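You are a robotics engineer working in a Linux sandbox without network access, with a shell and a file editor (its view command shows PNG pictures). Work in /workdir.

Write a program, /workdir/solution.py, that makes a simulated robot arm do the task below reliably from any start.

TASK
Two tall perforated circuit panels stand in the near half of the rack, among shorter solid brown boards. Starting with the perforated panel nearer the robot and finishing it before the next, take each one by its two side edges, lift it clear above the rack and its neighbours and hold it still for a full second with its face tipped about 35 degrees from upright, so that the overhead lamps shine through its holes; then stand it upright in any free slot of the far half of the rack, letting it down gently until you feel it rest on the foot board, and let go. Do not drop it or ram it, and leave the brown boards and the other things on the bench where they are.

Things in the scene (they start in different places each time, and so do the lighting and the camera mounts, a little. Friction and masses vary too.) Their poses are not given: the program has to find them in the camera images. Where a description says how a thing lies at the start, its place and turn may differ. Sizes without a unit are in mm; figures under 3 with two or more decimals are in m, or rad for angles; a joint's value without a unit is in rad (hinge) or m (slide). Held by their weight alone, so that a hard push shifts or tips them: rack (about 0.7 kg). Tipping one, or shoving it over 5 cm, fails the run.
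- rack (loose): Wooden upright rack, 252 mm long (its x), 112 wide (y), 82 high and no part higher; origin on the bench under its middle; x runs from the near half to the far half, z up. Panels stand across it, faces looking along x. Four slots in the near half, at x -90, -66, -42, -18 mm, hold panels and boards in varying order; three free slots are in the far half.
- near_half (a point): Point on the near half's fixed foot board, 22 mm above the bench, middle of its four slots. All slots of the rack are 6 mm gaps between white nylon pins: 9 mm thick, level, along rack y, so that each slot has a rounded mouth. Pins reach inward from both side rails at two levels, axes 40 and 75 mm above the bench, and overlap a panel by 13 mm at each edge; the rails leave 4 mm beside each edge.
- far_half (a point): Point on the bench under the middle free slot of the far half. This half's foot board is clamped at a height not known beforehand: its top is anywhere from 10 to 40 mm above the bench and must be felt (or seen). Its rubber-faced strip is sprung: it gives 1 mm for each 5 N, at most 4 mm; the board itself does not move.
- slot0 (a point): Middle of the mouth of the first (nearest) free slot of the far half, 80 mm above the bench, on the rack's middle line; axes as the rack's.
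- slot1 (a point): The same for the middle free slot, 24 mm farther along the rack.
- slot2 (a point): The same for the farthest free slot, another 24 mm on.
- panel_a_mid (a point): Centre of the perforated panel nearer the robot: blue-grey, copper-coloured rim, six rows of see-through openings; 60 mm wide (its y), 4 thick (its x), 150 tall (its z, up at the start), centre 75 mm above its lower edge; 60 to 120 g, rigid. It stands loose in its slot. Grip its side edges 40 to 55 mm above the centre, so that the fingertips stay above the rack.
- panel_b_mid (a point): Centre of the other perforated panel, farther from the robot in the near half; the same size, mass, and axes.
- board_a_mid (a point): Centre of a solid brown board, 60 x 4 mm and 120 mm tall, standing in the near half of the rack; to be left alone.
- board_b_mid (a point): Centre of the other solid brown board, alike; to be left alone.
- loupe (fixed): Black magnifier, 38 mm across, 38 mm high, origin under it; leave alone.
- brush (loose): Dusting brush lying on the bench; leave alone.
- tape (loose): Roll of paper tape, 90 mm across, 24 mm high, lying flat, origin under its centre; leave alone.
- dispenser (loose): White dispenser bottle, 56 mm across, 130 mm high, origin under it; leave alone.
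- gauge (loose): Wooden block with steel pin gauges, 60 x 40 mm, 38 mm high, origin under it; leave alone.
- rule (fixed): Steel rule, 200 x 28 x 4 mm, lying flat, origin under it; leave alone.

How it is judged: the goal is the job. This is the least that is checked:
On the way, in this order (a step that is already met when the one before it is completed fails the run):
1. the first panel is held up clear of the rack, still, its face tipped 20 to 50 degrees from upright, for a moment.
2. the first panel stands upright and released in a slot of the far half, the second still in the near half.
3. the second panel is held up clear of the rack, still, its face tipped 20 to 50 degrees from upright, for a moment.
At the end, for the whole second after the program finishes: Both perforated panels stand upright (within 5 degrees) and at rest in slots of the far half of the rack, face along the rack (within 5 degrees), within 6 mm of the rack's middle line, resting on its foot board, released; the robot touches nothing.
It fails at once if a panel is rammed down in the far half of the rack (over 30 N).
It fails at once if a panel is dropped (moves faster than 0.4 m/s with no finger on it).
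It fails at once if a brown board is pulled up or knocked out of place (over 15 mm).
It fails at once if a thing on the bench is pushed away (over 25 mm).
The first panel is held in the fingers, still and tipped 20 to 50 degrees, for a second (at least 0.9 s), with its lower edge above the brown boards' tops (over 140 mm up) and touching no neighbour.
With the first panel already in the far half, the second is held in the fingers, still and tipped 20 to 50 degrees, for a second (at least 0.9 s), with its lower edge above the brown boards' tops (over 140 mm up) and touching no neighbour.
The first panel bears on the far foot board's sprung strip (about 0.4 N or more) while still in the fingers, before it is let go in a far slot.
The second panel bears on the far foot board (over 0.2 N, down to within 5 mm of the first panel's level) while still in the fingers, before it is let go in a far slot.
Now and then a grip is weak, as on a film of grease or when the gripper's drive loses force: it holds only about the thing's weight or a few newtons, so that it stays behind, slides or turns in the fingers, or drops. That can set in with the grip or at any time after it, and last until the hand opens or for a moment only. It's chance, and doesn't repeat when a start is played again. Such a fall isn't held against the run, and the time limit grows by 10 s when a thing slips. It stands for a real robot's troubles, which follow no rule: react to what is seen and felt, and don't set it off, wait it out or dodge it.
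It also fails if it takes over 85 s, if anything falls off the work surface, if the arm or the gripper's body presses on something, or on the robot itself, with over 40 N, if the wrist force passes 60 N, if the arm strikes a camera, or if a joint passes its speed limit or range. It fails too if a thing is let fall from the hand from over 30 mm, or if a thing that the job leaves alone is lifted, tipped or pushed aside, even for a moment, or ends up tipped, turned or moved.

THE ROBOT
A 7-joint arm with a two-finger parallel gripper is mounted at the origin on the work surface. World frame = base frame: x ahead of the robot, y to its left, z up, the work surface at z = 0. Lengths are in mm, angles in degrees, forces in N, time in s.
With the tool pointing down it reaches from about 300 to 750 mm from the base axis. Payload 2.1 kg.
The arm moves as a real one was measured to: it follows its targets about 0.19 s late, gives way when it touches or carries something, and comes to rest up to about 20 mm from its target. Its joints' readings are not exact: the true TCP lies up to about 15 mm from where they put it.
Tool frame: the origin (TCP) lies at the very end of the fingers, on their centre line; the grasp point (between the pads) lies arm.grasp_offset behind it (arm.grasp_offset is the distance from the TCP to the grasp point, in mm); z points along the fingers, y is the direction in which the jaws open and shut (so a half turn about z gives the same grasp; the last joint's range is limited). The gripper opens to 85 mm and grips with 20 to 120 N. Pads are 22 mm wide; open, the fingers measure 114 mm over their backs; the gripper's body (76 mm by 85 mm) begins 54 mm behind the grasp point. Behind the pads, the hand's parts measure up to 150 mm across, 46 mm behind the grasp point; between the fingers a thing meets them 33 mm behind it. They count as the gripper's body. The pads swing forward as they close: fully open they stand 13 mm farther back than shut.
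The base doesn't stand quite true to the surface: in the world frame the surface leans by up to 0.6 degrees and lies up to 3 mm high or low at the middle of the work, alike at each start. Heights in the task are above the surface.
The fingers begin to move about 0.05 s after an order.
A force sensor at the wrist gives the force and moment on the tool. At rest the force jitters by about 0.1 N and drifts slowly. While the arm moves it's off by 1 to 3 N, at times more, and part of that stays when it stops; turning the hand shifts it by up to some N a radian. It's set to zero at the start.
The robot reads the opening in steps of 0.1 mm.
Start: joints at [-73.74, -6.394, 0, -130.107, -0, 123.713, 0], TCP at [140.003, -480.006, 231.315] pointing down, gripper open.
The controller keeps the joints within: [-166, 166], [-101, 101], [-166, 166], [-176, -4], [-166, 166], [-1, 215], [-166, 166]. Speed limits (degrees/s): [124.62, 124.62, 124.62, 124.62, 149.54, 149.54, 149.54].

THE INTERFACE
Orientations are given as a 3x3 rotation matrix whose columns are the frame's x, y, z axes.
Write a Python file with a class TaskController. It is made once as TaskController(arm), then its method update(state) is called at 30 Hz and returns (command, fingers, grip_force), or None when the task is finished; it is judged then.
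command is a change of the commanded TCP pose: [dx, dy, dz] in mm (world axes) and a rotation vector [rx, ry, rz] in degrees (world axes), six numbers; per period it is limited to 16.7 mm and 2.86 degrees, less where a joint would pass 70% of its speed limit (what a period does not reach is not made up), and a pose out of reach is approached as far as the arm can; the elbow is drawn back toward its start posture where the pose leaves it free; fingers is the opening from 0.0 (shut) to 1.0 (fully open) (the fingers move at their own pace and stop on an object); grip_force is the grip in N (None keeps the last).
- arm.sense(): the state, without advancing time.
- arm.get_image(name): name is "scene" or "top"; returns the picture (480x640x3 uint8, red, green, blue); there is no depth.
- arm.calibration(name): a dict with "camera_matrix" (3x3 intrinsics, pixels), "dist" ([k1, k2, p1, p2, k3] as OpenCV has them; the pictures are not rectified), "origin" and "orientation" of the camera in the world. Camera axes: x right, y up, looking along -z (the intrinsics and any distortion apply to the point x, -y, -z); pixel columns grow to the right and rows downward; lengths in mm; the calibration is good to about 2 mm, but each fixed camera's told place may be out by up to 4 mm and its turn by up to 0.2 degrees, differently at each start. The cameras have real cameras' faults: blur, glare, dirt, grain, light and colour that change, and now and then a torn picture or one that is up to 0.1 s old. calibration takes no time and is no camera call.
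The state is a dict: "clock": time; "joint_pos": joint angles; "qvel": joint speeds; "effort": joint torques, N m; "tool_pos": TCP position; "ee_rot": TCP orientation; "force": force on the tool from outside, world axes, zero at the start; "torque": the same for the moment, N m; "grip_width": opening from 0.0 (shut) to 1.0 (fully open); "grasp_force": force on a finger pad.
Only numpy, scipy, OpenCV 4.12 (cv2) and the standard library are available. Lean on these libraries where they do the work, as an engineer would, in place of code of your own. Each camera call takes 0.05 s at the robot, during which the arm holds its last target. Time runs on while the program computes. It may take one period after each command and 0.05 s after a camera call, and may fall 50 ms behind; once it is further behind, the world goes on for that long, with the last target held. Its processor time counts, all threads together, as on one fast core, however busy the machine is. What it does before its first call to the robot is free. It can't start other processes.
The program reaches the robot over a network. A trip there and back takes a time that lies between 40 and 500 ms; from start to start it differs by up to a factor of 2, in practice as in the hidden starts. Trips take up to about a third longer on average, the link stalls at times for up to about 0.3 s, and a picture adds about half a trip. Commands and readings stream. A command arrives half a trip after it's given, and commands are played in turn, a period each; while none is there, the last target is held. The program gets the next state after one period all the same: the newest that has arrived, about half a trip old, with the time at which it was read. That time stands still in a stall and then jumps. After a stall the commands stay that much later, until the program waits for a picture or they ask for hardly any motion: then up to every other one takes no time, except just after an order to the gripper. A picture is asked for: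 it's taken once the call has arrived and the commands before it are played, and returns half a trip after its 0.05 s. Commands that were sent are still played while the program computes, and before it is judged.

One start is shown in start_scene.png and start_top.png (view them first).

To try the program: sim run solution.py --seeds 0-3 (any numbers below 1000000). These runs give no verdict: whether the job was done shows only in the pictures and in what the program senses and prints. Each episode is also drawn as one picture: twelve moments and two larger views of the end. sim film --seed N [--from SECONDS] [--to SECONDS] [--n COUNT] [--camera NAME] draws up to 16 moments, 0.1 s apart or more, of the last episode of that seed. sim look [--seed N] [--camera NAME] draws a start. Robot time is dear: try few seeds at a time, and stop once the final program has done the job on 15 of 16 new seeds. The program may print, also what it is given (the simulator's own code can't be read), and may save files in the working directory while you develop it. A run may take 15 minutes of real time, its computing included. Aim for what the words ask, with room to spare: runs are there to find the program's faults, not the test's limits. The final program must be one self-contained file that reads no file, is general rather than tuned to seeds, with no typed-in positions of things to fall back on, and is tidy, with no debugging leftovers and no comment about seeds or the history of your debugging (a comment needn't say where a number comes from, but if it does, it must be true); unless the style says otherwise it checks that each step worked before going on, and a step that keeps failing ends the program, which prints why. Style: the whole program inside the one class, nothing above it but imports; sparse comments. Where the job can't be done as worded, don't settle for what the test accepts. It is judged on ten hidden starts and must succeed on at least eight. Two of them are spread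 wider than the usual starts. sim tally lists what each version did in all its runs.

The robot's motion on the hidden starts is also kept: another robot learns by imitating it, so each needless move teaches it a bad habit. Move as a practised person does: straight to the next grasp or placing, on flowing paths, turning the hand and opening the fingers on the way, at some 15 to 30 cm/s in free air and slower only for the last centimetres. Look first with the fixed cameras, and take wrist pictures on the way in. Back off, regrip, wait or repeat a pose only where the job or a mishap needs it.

View /workdir/start_scene.png

View /workdir/start_top.png

```bash
cd /workdir; ls -la; sim --help; nproc; python3 -c "import cv2,scipy,numpy,sys;print(cv2.__version__,scipy.__version__,numpy.__version__,sys.version)"; pip list 2>/dev/null
```

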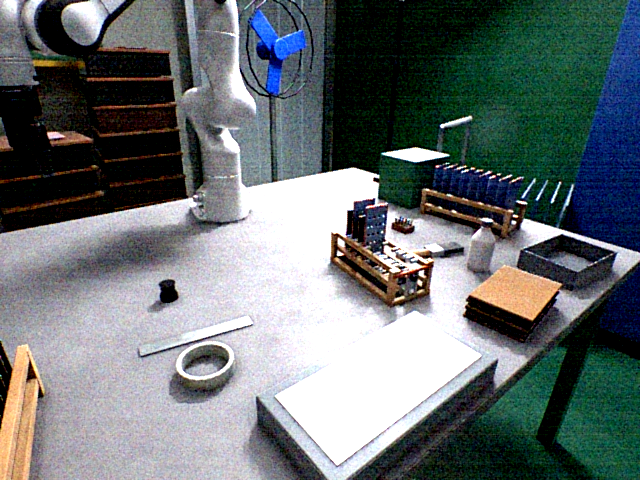

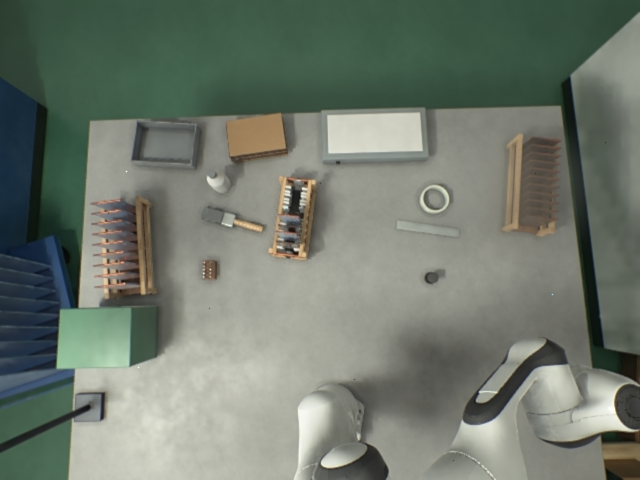

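```text
total 804
drwxr-xr-x  3 agent agent   4096 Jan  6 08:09 .
drwxr-xr-x 23 root  root    4096 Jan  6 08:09 ..
drwxr-xr-x  2 agent agent   4096 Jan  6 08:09 pics
-rw-r--r--  1 agent agent 528280 Jan  1  1970 start_scene.png
-rw-r--r--  1 agent agent 281949 Jan  1  1970 start_top.png
usage: sim [-h] {run,look,film,tally} ...

positional arguments:
  {run,look,film,tally}

options:
  -h, --help            show this help message and exit
4
4.12.0 1.16.1 2.3.5 3.13.15 (main, Aug  5 2026, 12:25:43) [GCC 15.3.0]
```

```bash
cd /workdir; for c in run look film tally; do sim $c --help; done; ls -la pics; sim tally
```

```bash
cd /workdir; python3 -c "
import cv2
a=cv2.imread('start_scene.png');b=cv2.imread('start_top.png')
A=cv2.resize(a[180:320,310:450],None,fx=6,fy=6,interpolation=cv2.INTER_CUBIC);B=cv2.resize(b[150:290,230:370],None,fx=6,fy=6,interpolation=cv2.INTER_CUBIC)
cv2.imwrite('z.png',cv2.hconcat([A,B]))"
```

View /workdir/z.png

```text
usage: sim run [-h] [--seeds SEEDS] [--film] program

positional arguments:
  program

options:
  -h, --help     show this help message and exit
  --seeds SEEDS
  --film
usage: sim look [-h] [--seed SEED] [--camera CAMERA]

options:
  -h, --help       show this help message and exit
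  --seed SEED
  --camera CAMERA
usage: sim film [-h] [--seed SEED] [--from START] [--to STOP] [--n N]
                [--camera CAMERA]

options:
  -h, --help       show this help message and exit
  --seed SEED
  --from START
  --to STOP
  --n N
  --camera CAMERA
usage: sim tally [-h] [program]

positional arguments:
  program

options:
  -h, --help  show this help message and exit
total 8
drwxr-xr-x 2 agent agent 4096 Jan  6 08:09 .
drwxr-xr-x 3 agent agent 4096 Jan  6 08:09 ..
no runs yet
```

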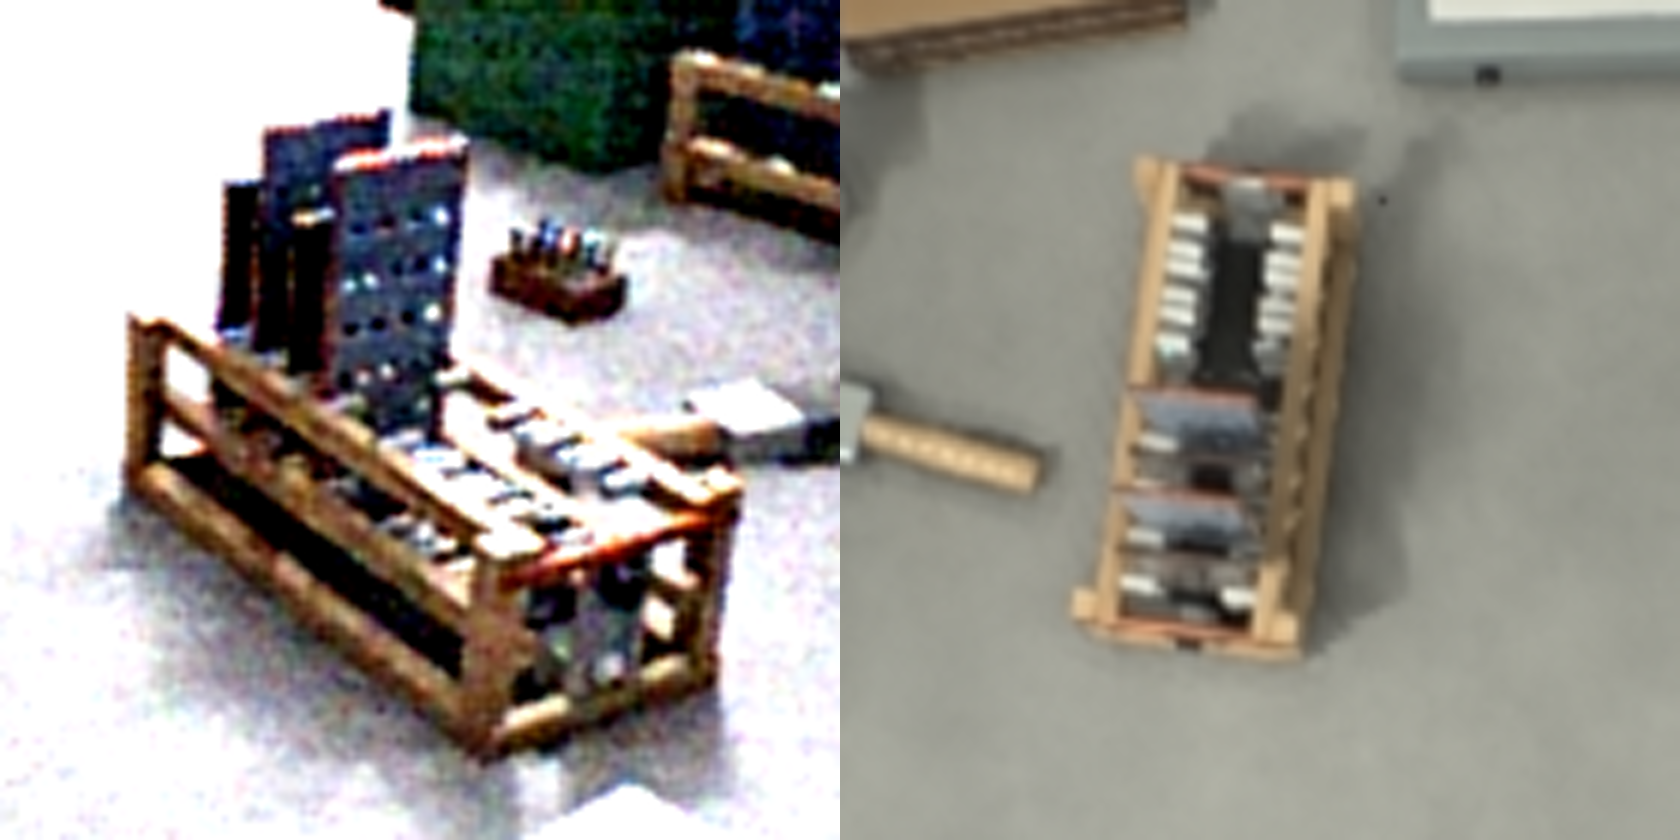

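```bash
cd /workdir; mkdir -p data; cat > probe0.py <<'E'
import numpy as np, pickle, time
class TaskController:
    def __init__(s, arm):
        s.arm=arm
        print([a for a in dir(arm) if not a.startswith('_')], arm.grasp_offset)
        cal={n:arm.calibration(n) for n in('scene','top')}
        st=arm.sense(); ims={'scene':[],'top':[]}; ts=[st['clock']]
        for k in range(3):
            for n in ims:
                ims[n].append(arm.get_image(n)); ts.append(arm.sense()['clock'])
        tag='%d'%(abs(cal['top']['origin'][0]*1e4)%100000)
        pickle.dump(dict(cal=cal,ims=ims,st=st),open('/workdir/data/s_%s.pkl'%tag,'wb'))
        print('TAG',tag,np.round(ts,3)); print(cal); print(st)
    def update(s,state): return None
E
time sim run probe0.py --seeds 0-1; ls data pics
```

```text
seed 0: ran (2.63 s)
  peaks (forces smoothed over 0.04 s; joint_speed as a share of its limit): {'wrist_N': 0.08, 'joint_speed': 0.0}
  printed:
    ['MotionError', 'calibration', 'get_image', 'grasp_offset', 'sense'] 18.700000000000003
    TAG 69769 [0.    0.167 0.383 0.608 0.833 1.05  1.275]
    {'scene': {'camera_matrix': array([[391.97,   0.  , 324.31],
           [  0.  , 391.51, 243.04],
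           [  0.  ,   0.  ,   1.  ]]), 'dist': array([-5.293e-02,  5.821e-02,  7.000e-05,  2.400e-04, -1.911e-02]), 'origin': array([1099.25215454, -512.40177402,  459.47134092]), 'orientation': array([[ 0.6625541 , -0.32851513,  0.67312694],
           [ 0.74897928,  0.29924073, -0.59117258],
           [-0.00721786,  0.89584195,  0.4443142 ]])}, 'top': {'camera_matrix': array([[390.29,   0.  , 325.39],
           [  0.  , 389.74, 240.27],
           [  0.  ,   0.  ,   1.  ]]), 'dist': array([-0.05142,  0.05872, -0.00047,  0.00085, -0.01933]), 'origin': array([ 346.97692433,   -3.24496291, 1208.72361444]), 'orientation': array([[-0.005849  ,  0.98762955, -0.15669606],
           [-0.99994567, -0.00442443,  0.00943856],
           [ 0.00862851,  0.15674275,  0.98760177]])}}
    {'clock': 0.0, 'joint_pos': array([-7.37399779e+01, -6.20233889e+00,  5.73260464e-04, -1.30128966e+02,
           -5.80774837e-06,  1.23709446e+02,  5.63649758e-04]), 'qvel': array([-0.15324811, -0.07122086, -0.13573382, -0.00678362,  0.08008396,
            0.204727  ,  0.01822525]), 'effort': array([  0.23169509, -26.90208444,   0.14694395,  22.6924801 ,
             0.57332563,   2.52062004,   0.05794491]), 'tool_pos': array([ 139.85861334, -479.50365457,  229.46445928]), 'ee_rot': array([[ 2.79995083e-01, -9.60000846e-01, -1.06248462e-03],
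           [-9.59993951e-01, -2.79997099e-01,  3.63855117e-03],
           [-3.79050481e-03,  1.20236672e-06, -9.99992816e-01]]), 'force': array([0., 0., 0.]), 'torque': array([-0.00399485, -0.00258402, -0.00600889]), 'grasp_force': 0.0, 'grip_width': 1.000304449648712}
seed 1: ran (2.62 s)
  peaks (forces smoothed over 0.04 s; joint_speed as a share of its limit): {'wrist_N': 0.08, 'joint_speed': 0.0}
  printed:
    ['MotionError', 'calibration', 'get_image', 'grasp_offset', 'sense'] 18.700000000000003
    TAG 21118 [0.    0.158 0.383 0.608 0.825 1.042 1.258]
    {'scene': {'camera_matrix': array([[391.97,   0.  , 324.31],
           [  0.  , 391.51, 243.04],
           [  0.  ,   0.  ,   1.  ]]), 'dist': array([-5.293e-02,  5.821e-02,  7.000e-05,  2.400e-04, -1.911e-02]), 'origin': array([1100.91165381, -534.64132268,  423.14578223]), 'orientation': array([[ 0.68003095, -0.29413729,  0.67159598],
           [ 0.73318114,  0.27509281, -0.62190784],
           [-0.00182494,  0.91531808,  0.40272754]])}, 'top': {'camera_matrix': array([[390.29,   0.  , 325.39],
           [  0.  , 389.74, 240.27],
           [  0.  ,   0.  ,   1.  ]]), 'dist': array([-0.05142,  0.05872, -0.00047,  0.00085, -0.01933]), 'origin': array([ 332.11182954,    6.72310897, 1231.41569847]), 'orientation': array([[-0.01996172,  0.98608732, -0.16502522],
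           [-0.99979325, -0.01904872,  0.00711339],
           [ 0.00387091,  0.1651331 ,  0.9862637 ]])}}
    {'clock': 0.0, 'joint_pos': array([-7.37396144e+01, -6.20200573e+00,  6.62796758e-05, -1.30129328e+02,
            9.68862045e-05,  1.23710408e+02, -1.54902200e-04]), 'qvel': array([-0.13063349, -0.01378781,  0.15931784,  0.12700337,  0.0994965 ,
            0.08733946,  0.06253142]), 'effort': array([  0.23322953, -26.89066676,   0.15243284,  22.70607158,
             0.58349636,   2.52500523,   0.05776614]), 'tool_pos': array([ 139.85824624, -479.50523569,  229.46016173]), 'ee_rot': array([[ 2.80003823e-01, -9.59998301e-01, -1.05882401e-03],
           [-9.59991420e-01, -2.80005824e-01,  3.63477291e-03],
           [-3.78585271e-03, -1.28834848e-06, -9.99992834e-01]]), 'force': array([0., 0., 0.]), 'torque': array([ 0.00592964, -0.01356674,  0.00401386]), 'grasp_force': 0.0, 'grip_width': 1.000304449648712}
2 run
data:
s_21118.pkl
s_69769.pkl

pics:

real	0m5.054s
user	0m0.025s
sys	0m0.000s
```

```bash
cd /workdir; sim run probe0.py --seeds 2-11 | grep -E "TAG|seed"; ls pics; python3 -c "
import pickle,glob,cv2,numpy as np,os
fs=sorted(glob.glob('data/s_*.pkl'),key=os.path.getmtime)
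print(fs)
for n in('top','scene'):
  L=[pickle.load(open(f,'rb'))['ims'][n][0][:,:,::-1] for f in fs]
  if n=='top': L=[cv2.resize(l[80:340,150:480],None,fx=1.5,fy=1.5) for l in L]
  else: L=[cv2.resize(l[110:370,200:530],None,fx=1.5,fy=1.5) for l in L]
  cv2.imwrite(n+'.png',np.vstack([np.hstack(L[i:i+4]) for i in(0,4,8)]))
"
```

View /workdir/top.png

View /workdir/scene.png

```text
seed 2: ran (2.8 s)
    TAG 18099 [0.    0.183 0.433 0.683 0.933 1.183 1.433]
seed 3: ran (2.73 s)
    TAG 50822 [0.    0.183 0.417 0.658 0.892 1.142 1.375]
seed 4: ran (2.78 s)
    TAG 27895 [0.    0.175 0.433 0.675 0.917 1.158 1.408]
seed 5: ran (2.73 s)
    TAG 9622 [0.    0.175 0.417 0.65  0.892 1.133 1.375]
seed 6: ran (2.83 s)
    TAG 90203 [0.    0.183 0.442 0.7   0.95  1.208 1.467]
seed 7: ran (2.31 s)
    TAG 92893 [0.    0.133 0.3   0.467 0.633 0.8   0.967]
seed 8: ran (2.52 s)
    TAG 30265 [0.    0.158 0.358 0.558 0.767 0.967 1.167]
seed 9: ran (2.26 s)
    TAG 2002 [0.    0.125 0.283 0.442 0.6   0.725 0.925]
seed 10: ran (2.32 s)
    TAG 78006 [0.    0.125 0.3   0.467 0.633 0.808 0.975]
seed 11: ran (2.51 s)
    TAG 91975 [0.    0.15  0.358 0.558 0.758 0.958 1.158]
['data/s_69769.pkl', 'data/s_21118.pkl', 'data/s_9622.pkl', 'data/s_50822.pkl', 'data/s_27895.pkl', 'data/s_18099.pkl', 'data/s_92893.pkl', 'data/s_90203.pkl', 'data/s_2002.pkl', 'data/s_30265.pkl', 'data/s_78006.pkl', 'data/s_91975.pkl']
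```

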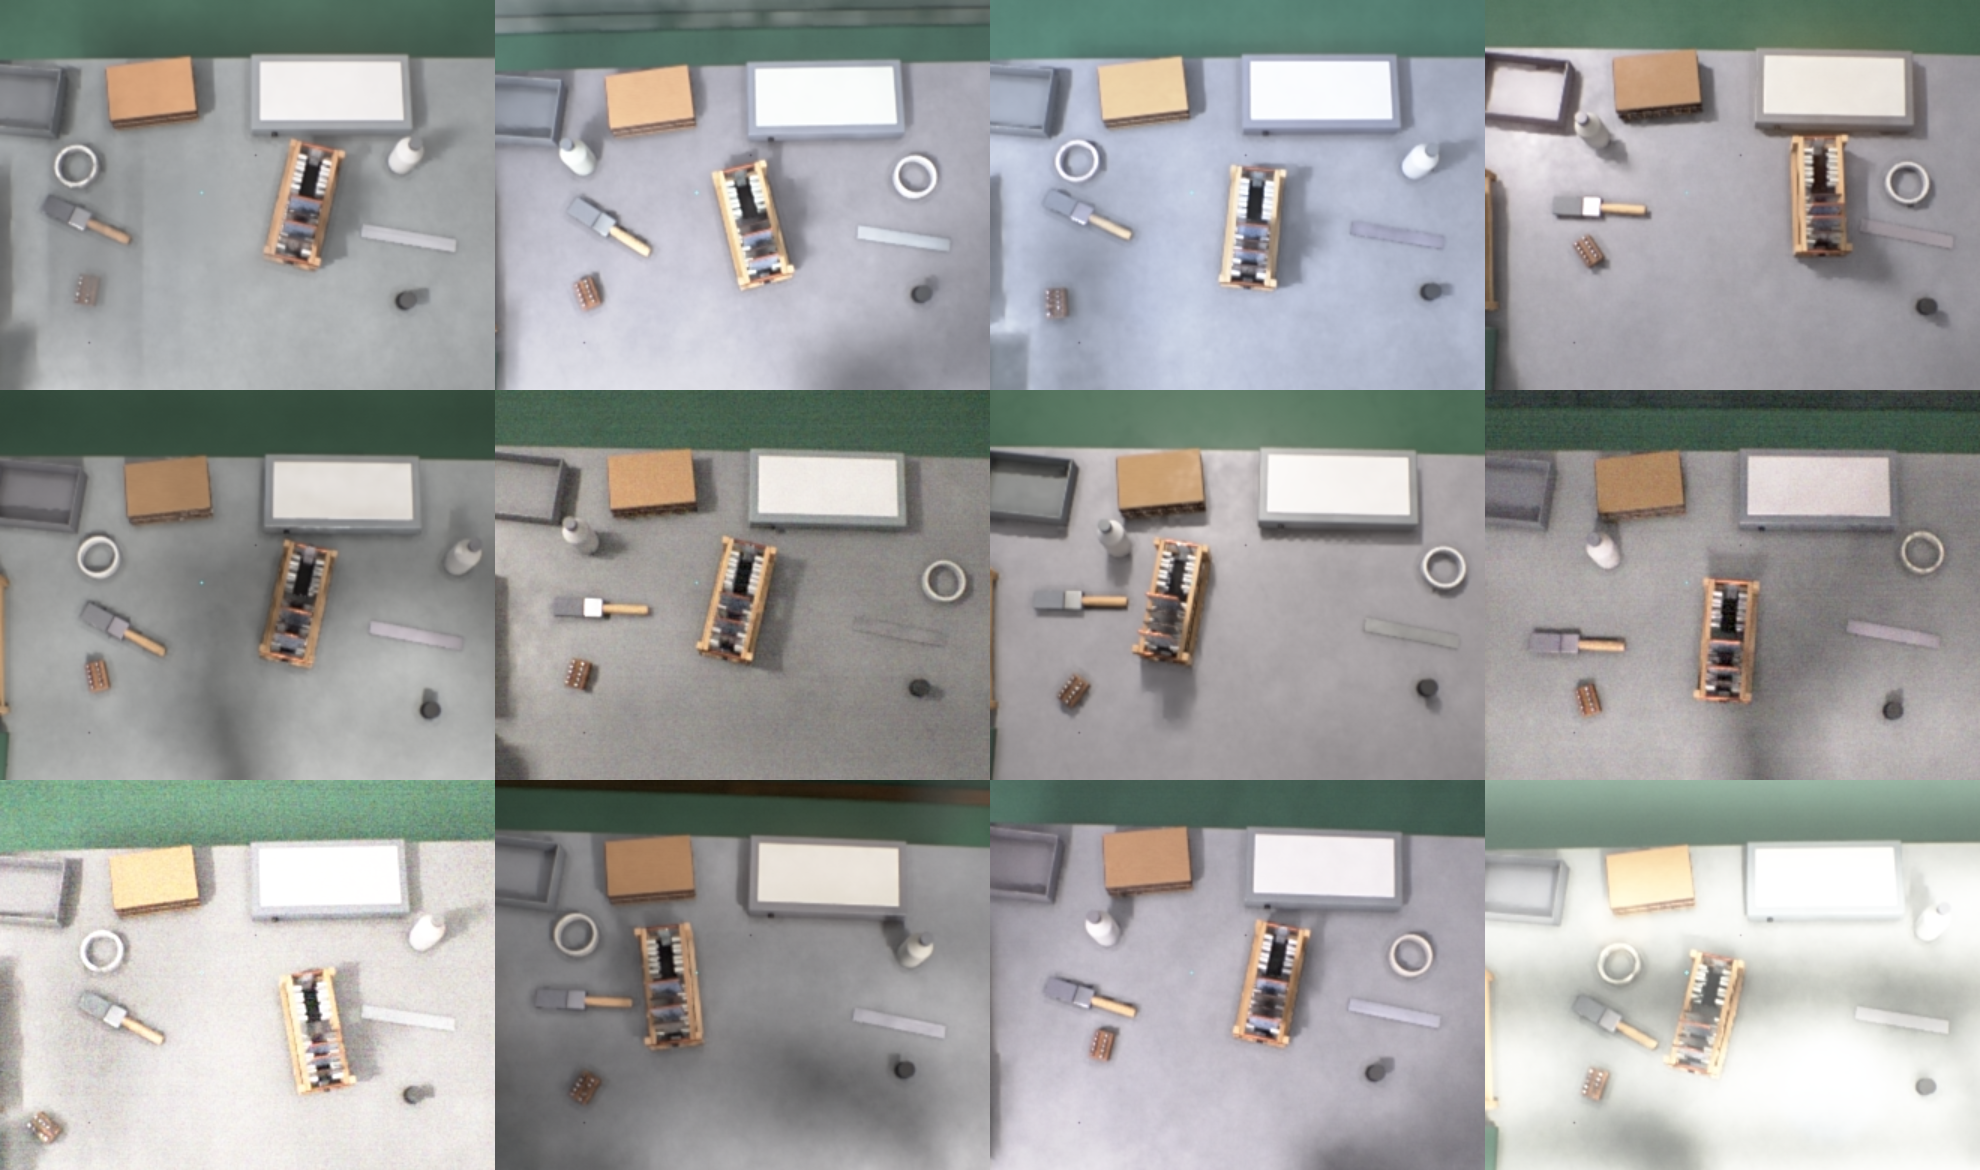

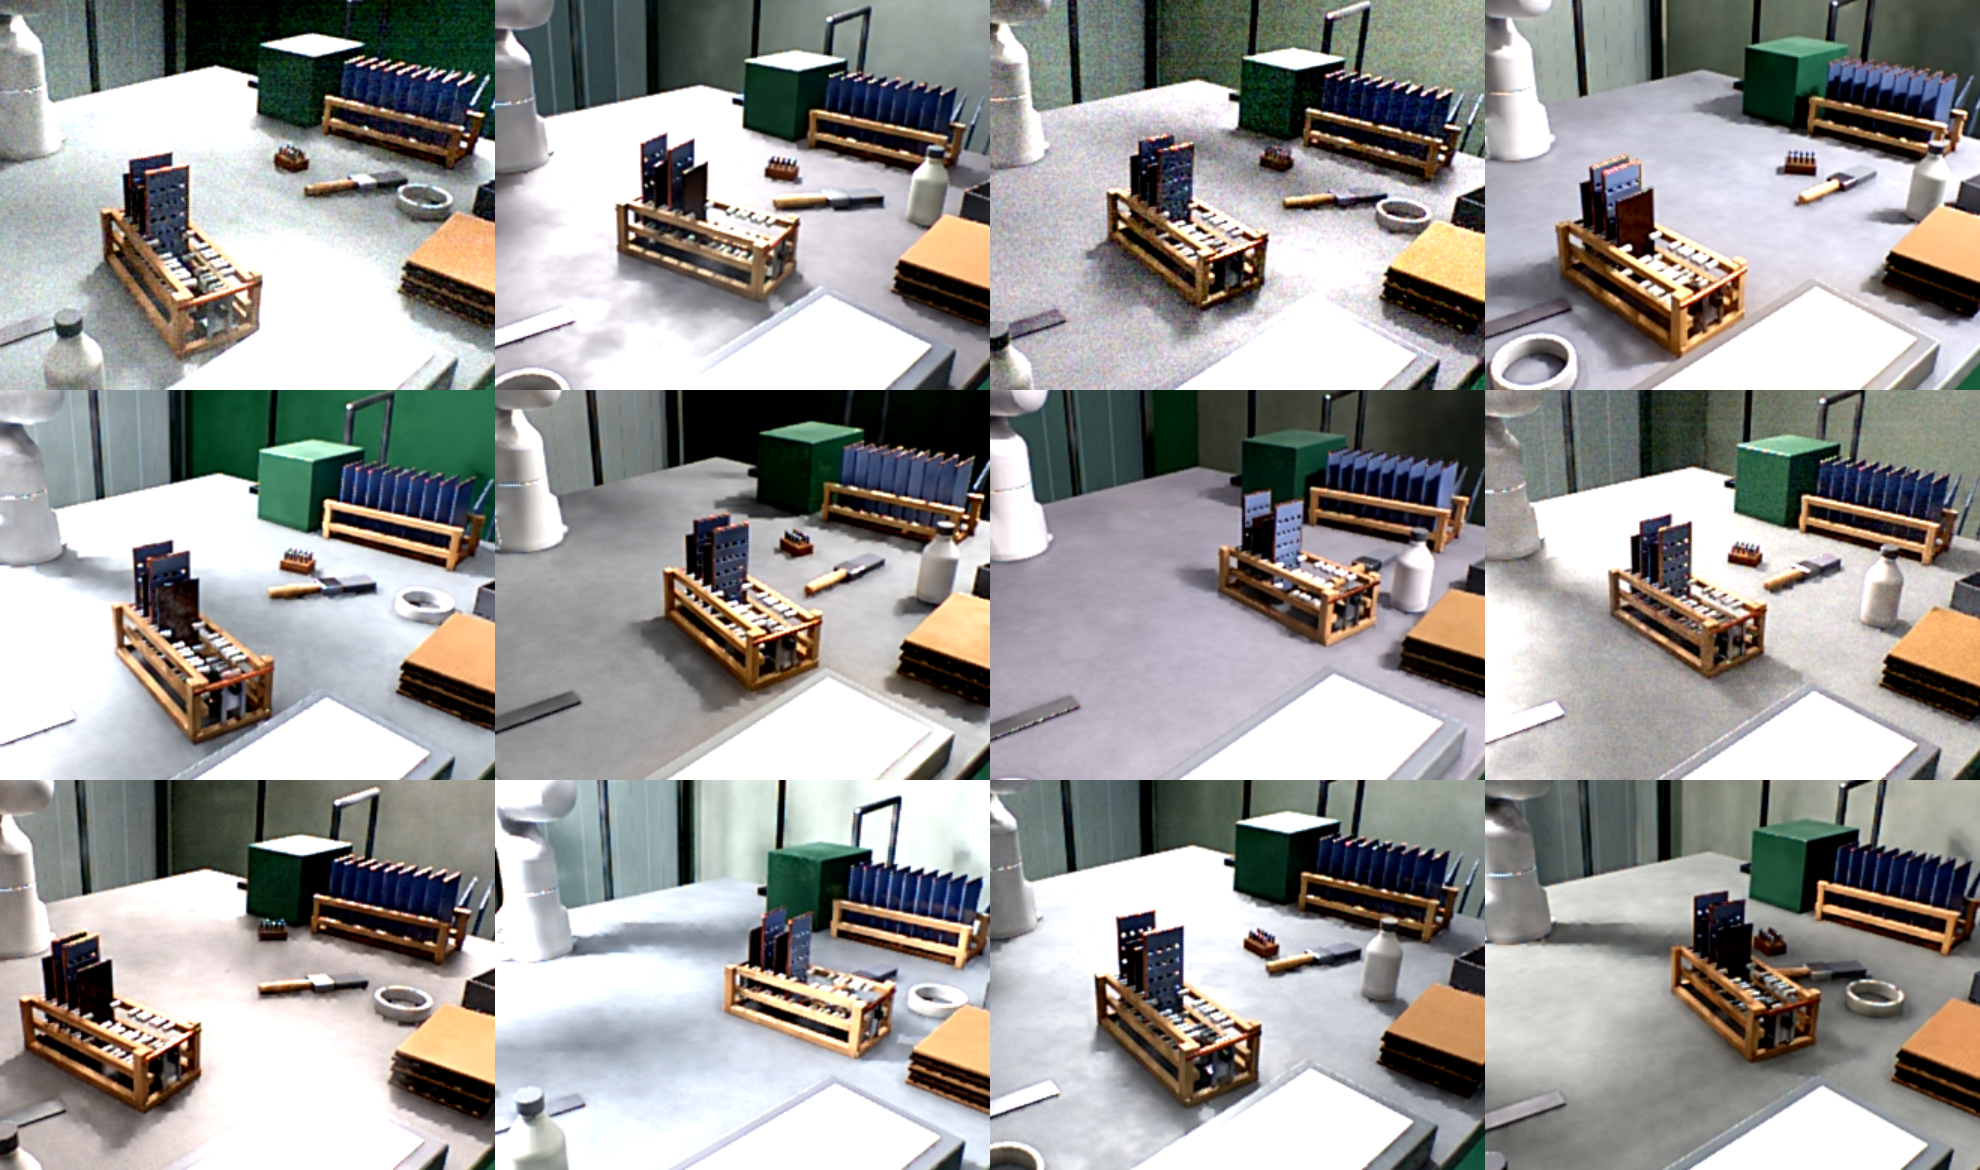

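```bash
cd /workdir; cat > lib.py <<'E'
import pickle,glob,cv2,numpy as np,os
TAGS=[69769,21118,18099,50822,27895,9622,90203,92893,30265,2002,78006,91975]
def load(i): return pickle.load(open('/workdir/data/s_%d.pkl'%TAGS[i],'rb'))
def proj(c,P):
    P=np.asarray(P,float); q=(P-c['origin'])@c['orientation']*[1,-1,-1]
    x=q[...,0]/q[...,2];y=q[...,1]/q[...,2];r=x*x+y*y;k1,k2,p1,p2,k3=c['dist'];f=1+r*(k1+r*(k2+r*k3))
    K=c['camera_matrix']
    return np.stack([K[0,0]*(x*f+2*p1*x*y+p2*(r+2*x*x))+K[0,2],K[1,1]*(y*f+p1*(r+2*y*y)+2*p2*x*y)+K[1,2]],-1)
def ray(c,uv):
    n=cv2.undistortPoints(np.array(uv,float).reshape(-1,1,2),c['camera_matrix'],c['dist']).reshape(-1,2)
    return np.c_[n[:,0],-n[:,1],-np.ones(len(n))]@c['orientation'].T
def onz(c,uv,z):
    d=ray(c,uv); return c['origin']+d*((z-c['origin'][2])/d[:,2])[:,None]
E
python3 -c "
from lib import *
def crop(i,n,x,y,w,s):
  d=load(i);im=np.mean(d['ims'][n],0).astype(np.uint8)[:,:,::-1]
  return cv2.resize(im[y:y+w,x:x+w],None,fx=s,fy=s,interpolation=cv2.INTER_CUBIC)
cv2.imwrite('z.png',np.vstack([np.hstack([crop(3,'scene',235,205,150,6),crop(4,'scene',255,200,150,6)]),np.hstack([crop(3,'top',320,160,100,9),crop(4,'top',300,170,100,9)])]))
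cv2.imwrite('z2.png',np.vstack([np.hstack([crop(1,'scene',265,180,150,6),crop(9,'scene',205,195,150,6)]),np.hstack([crop(1,'top',270,180,100,9),crop(10,'top',285,165,100,9)])]))
"
```

View /workdir/z.png

View /workdir/z2.png

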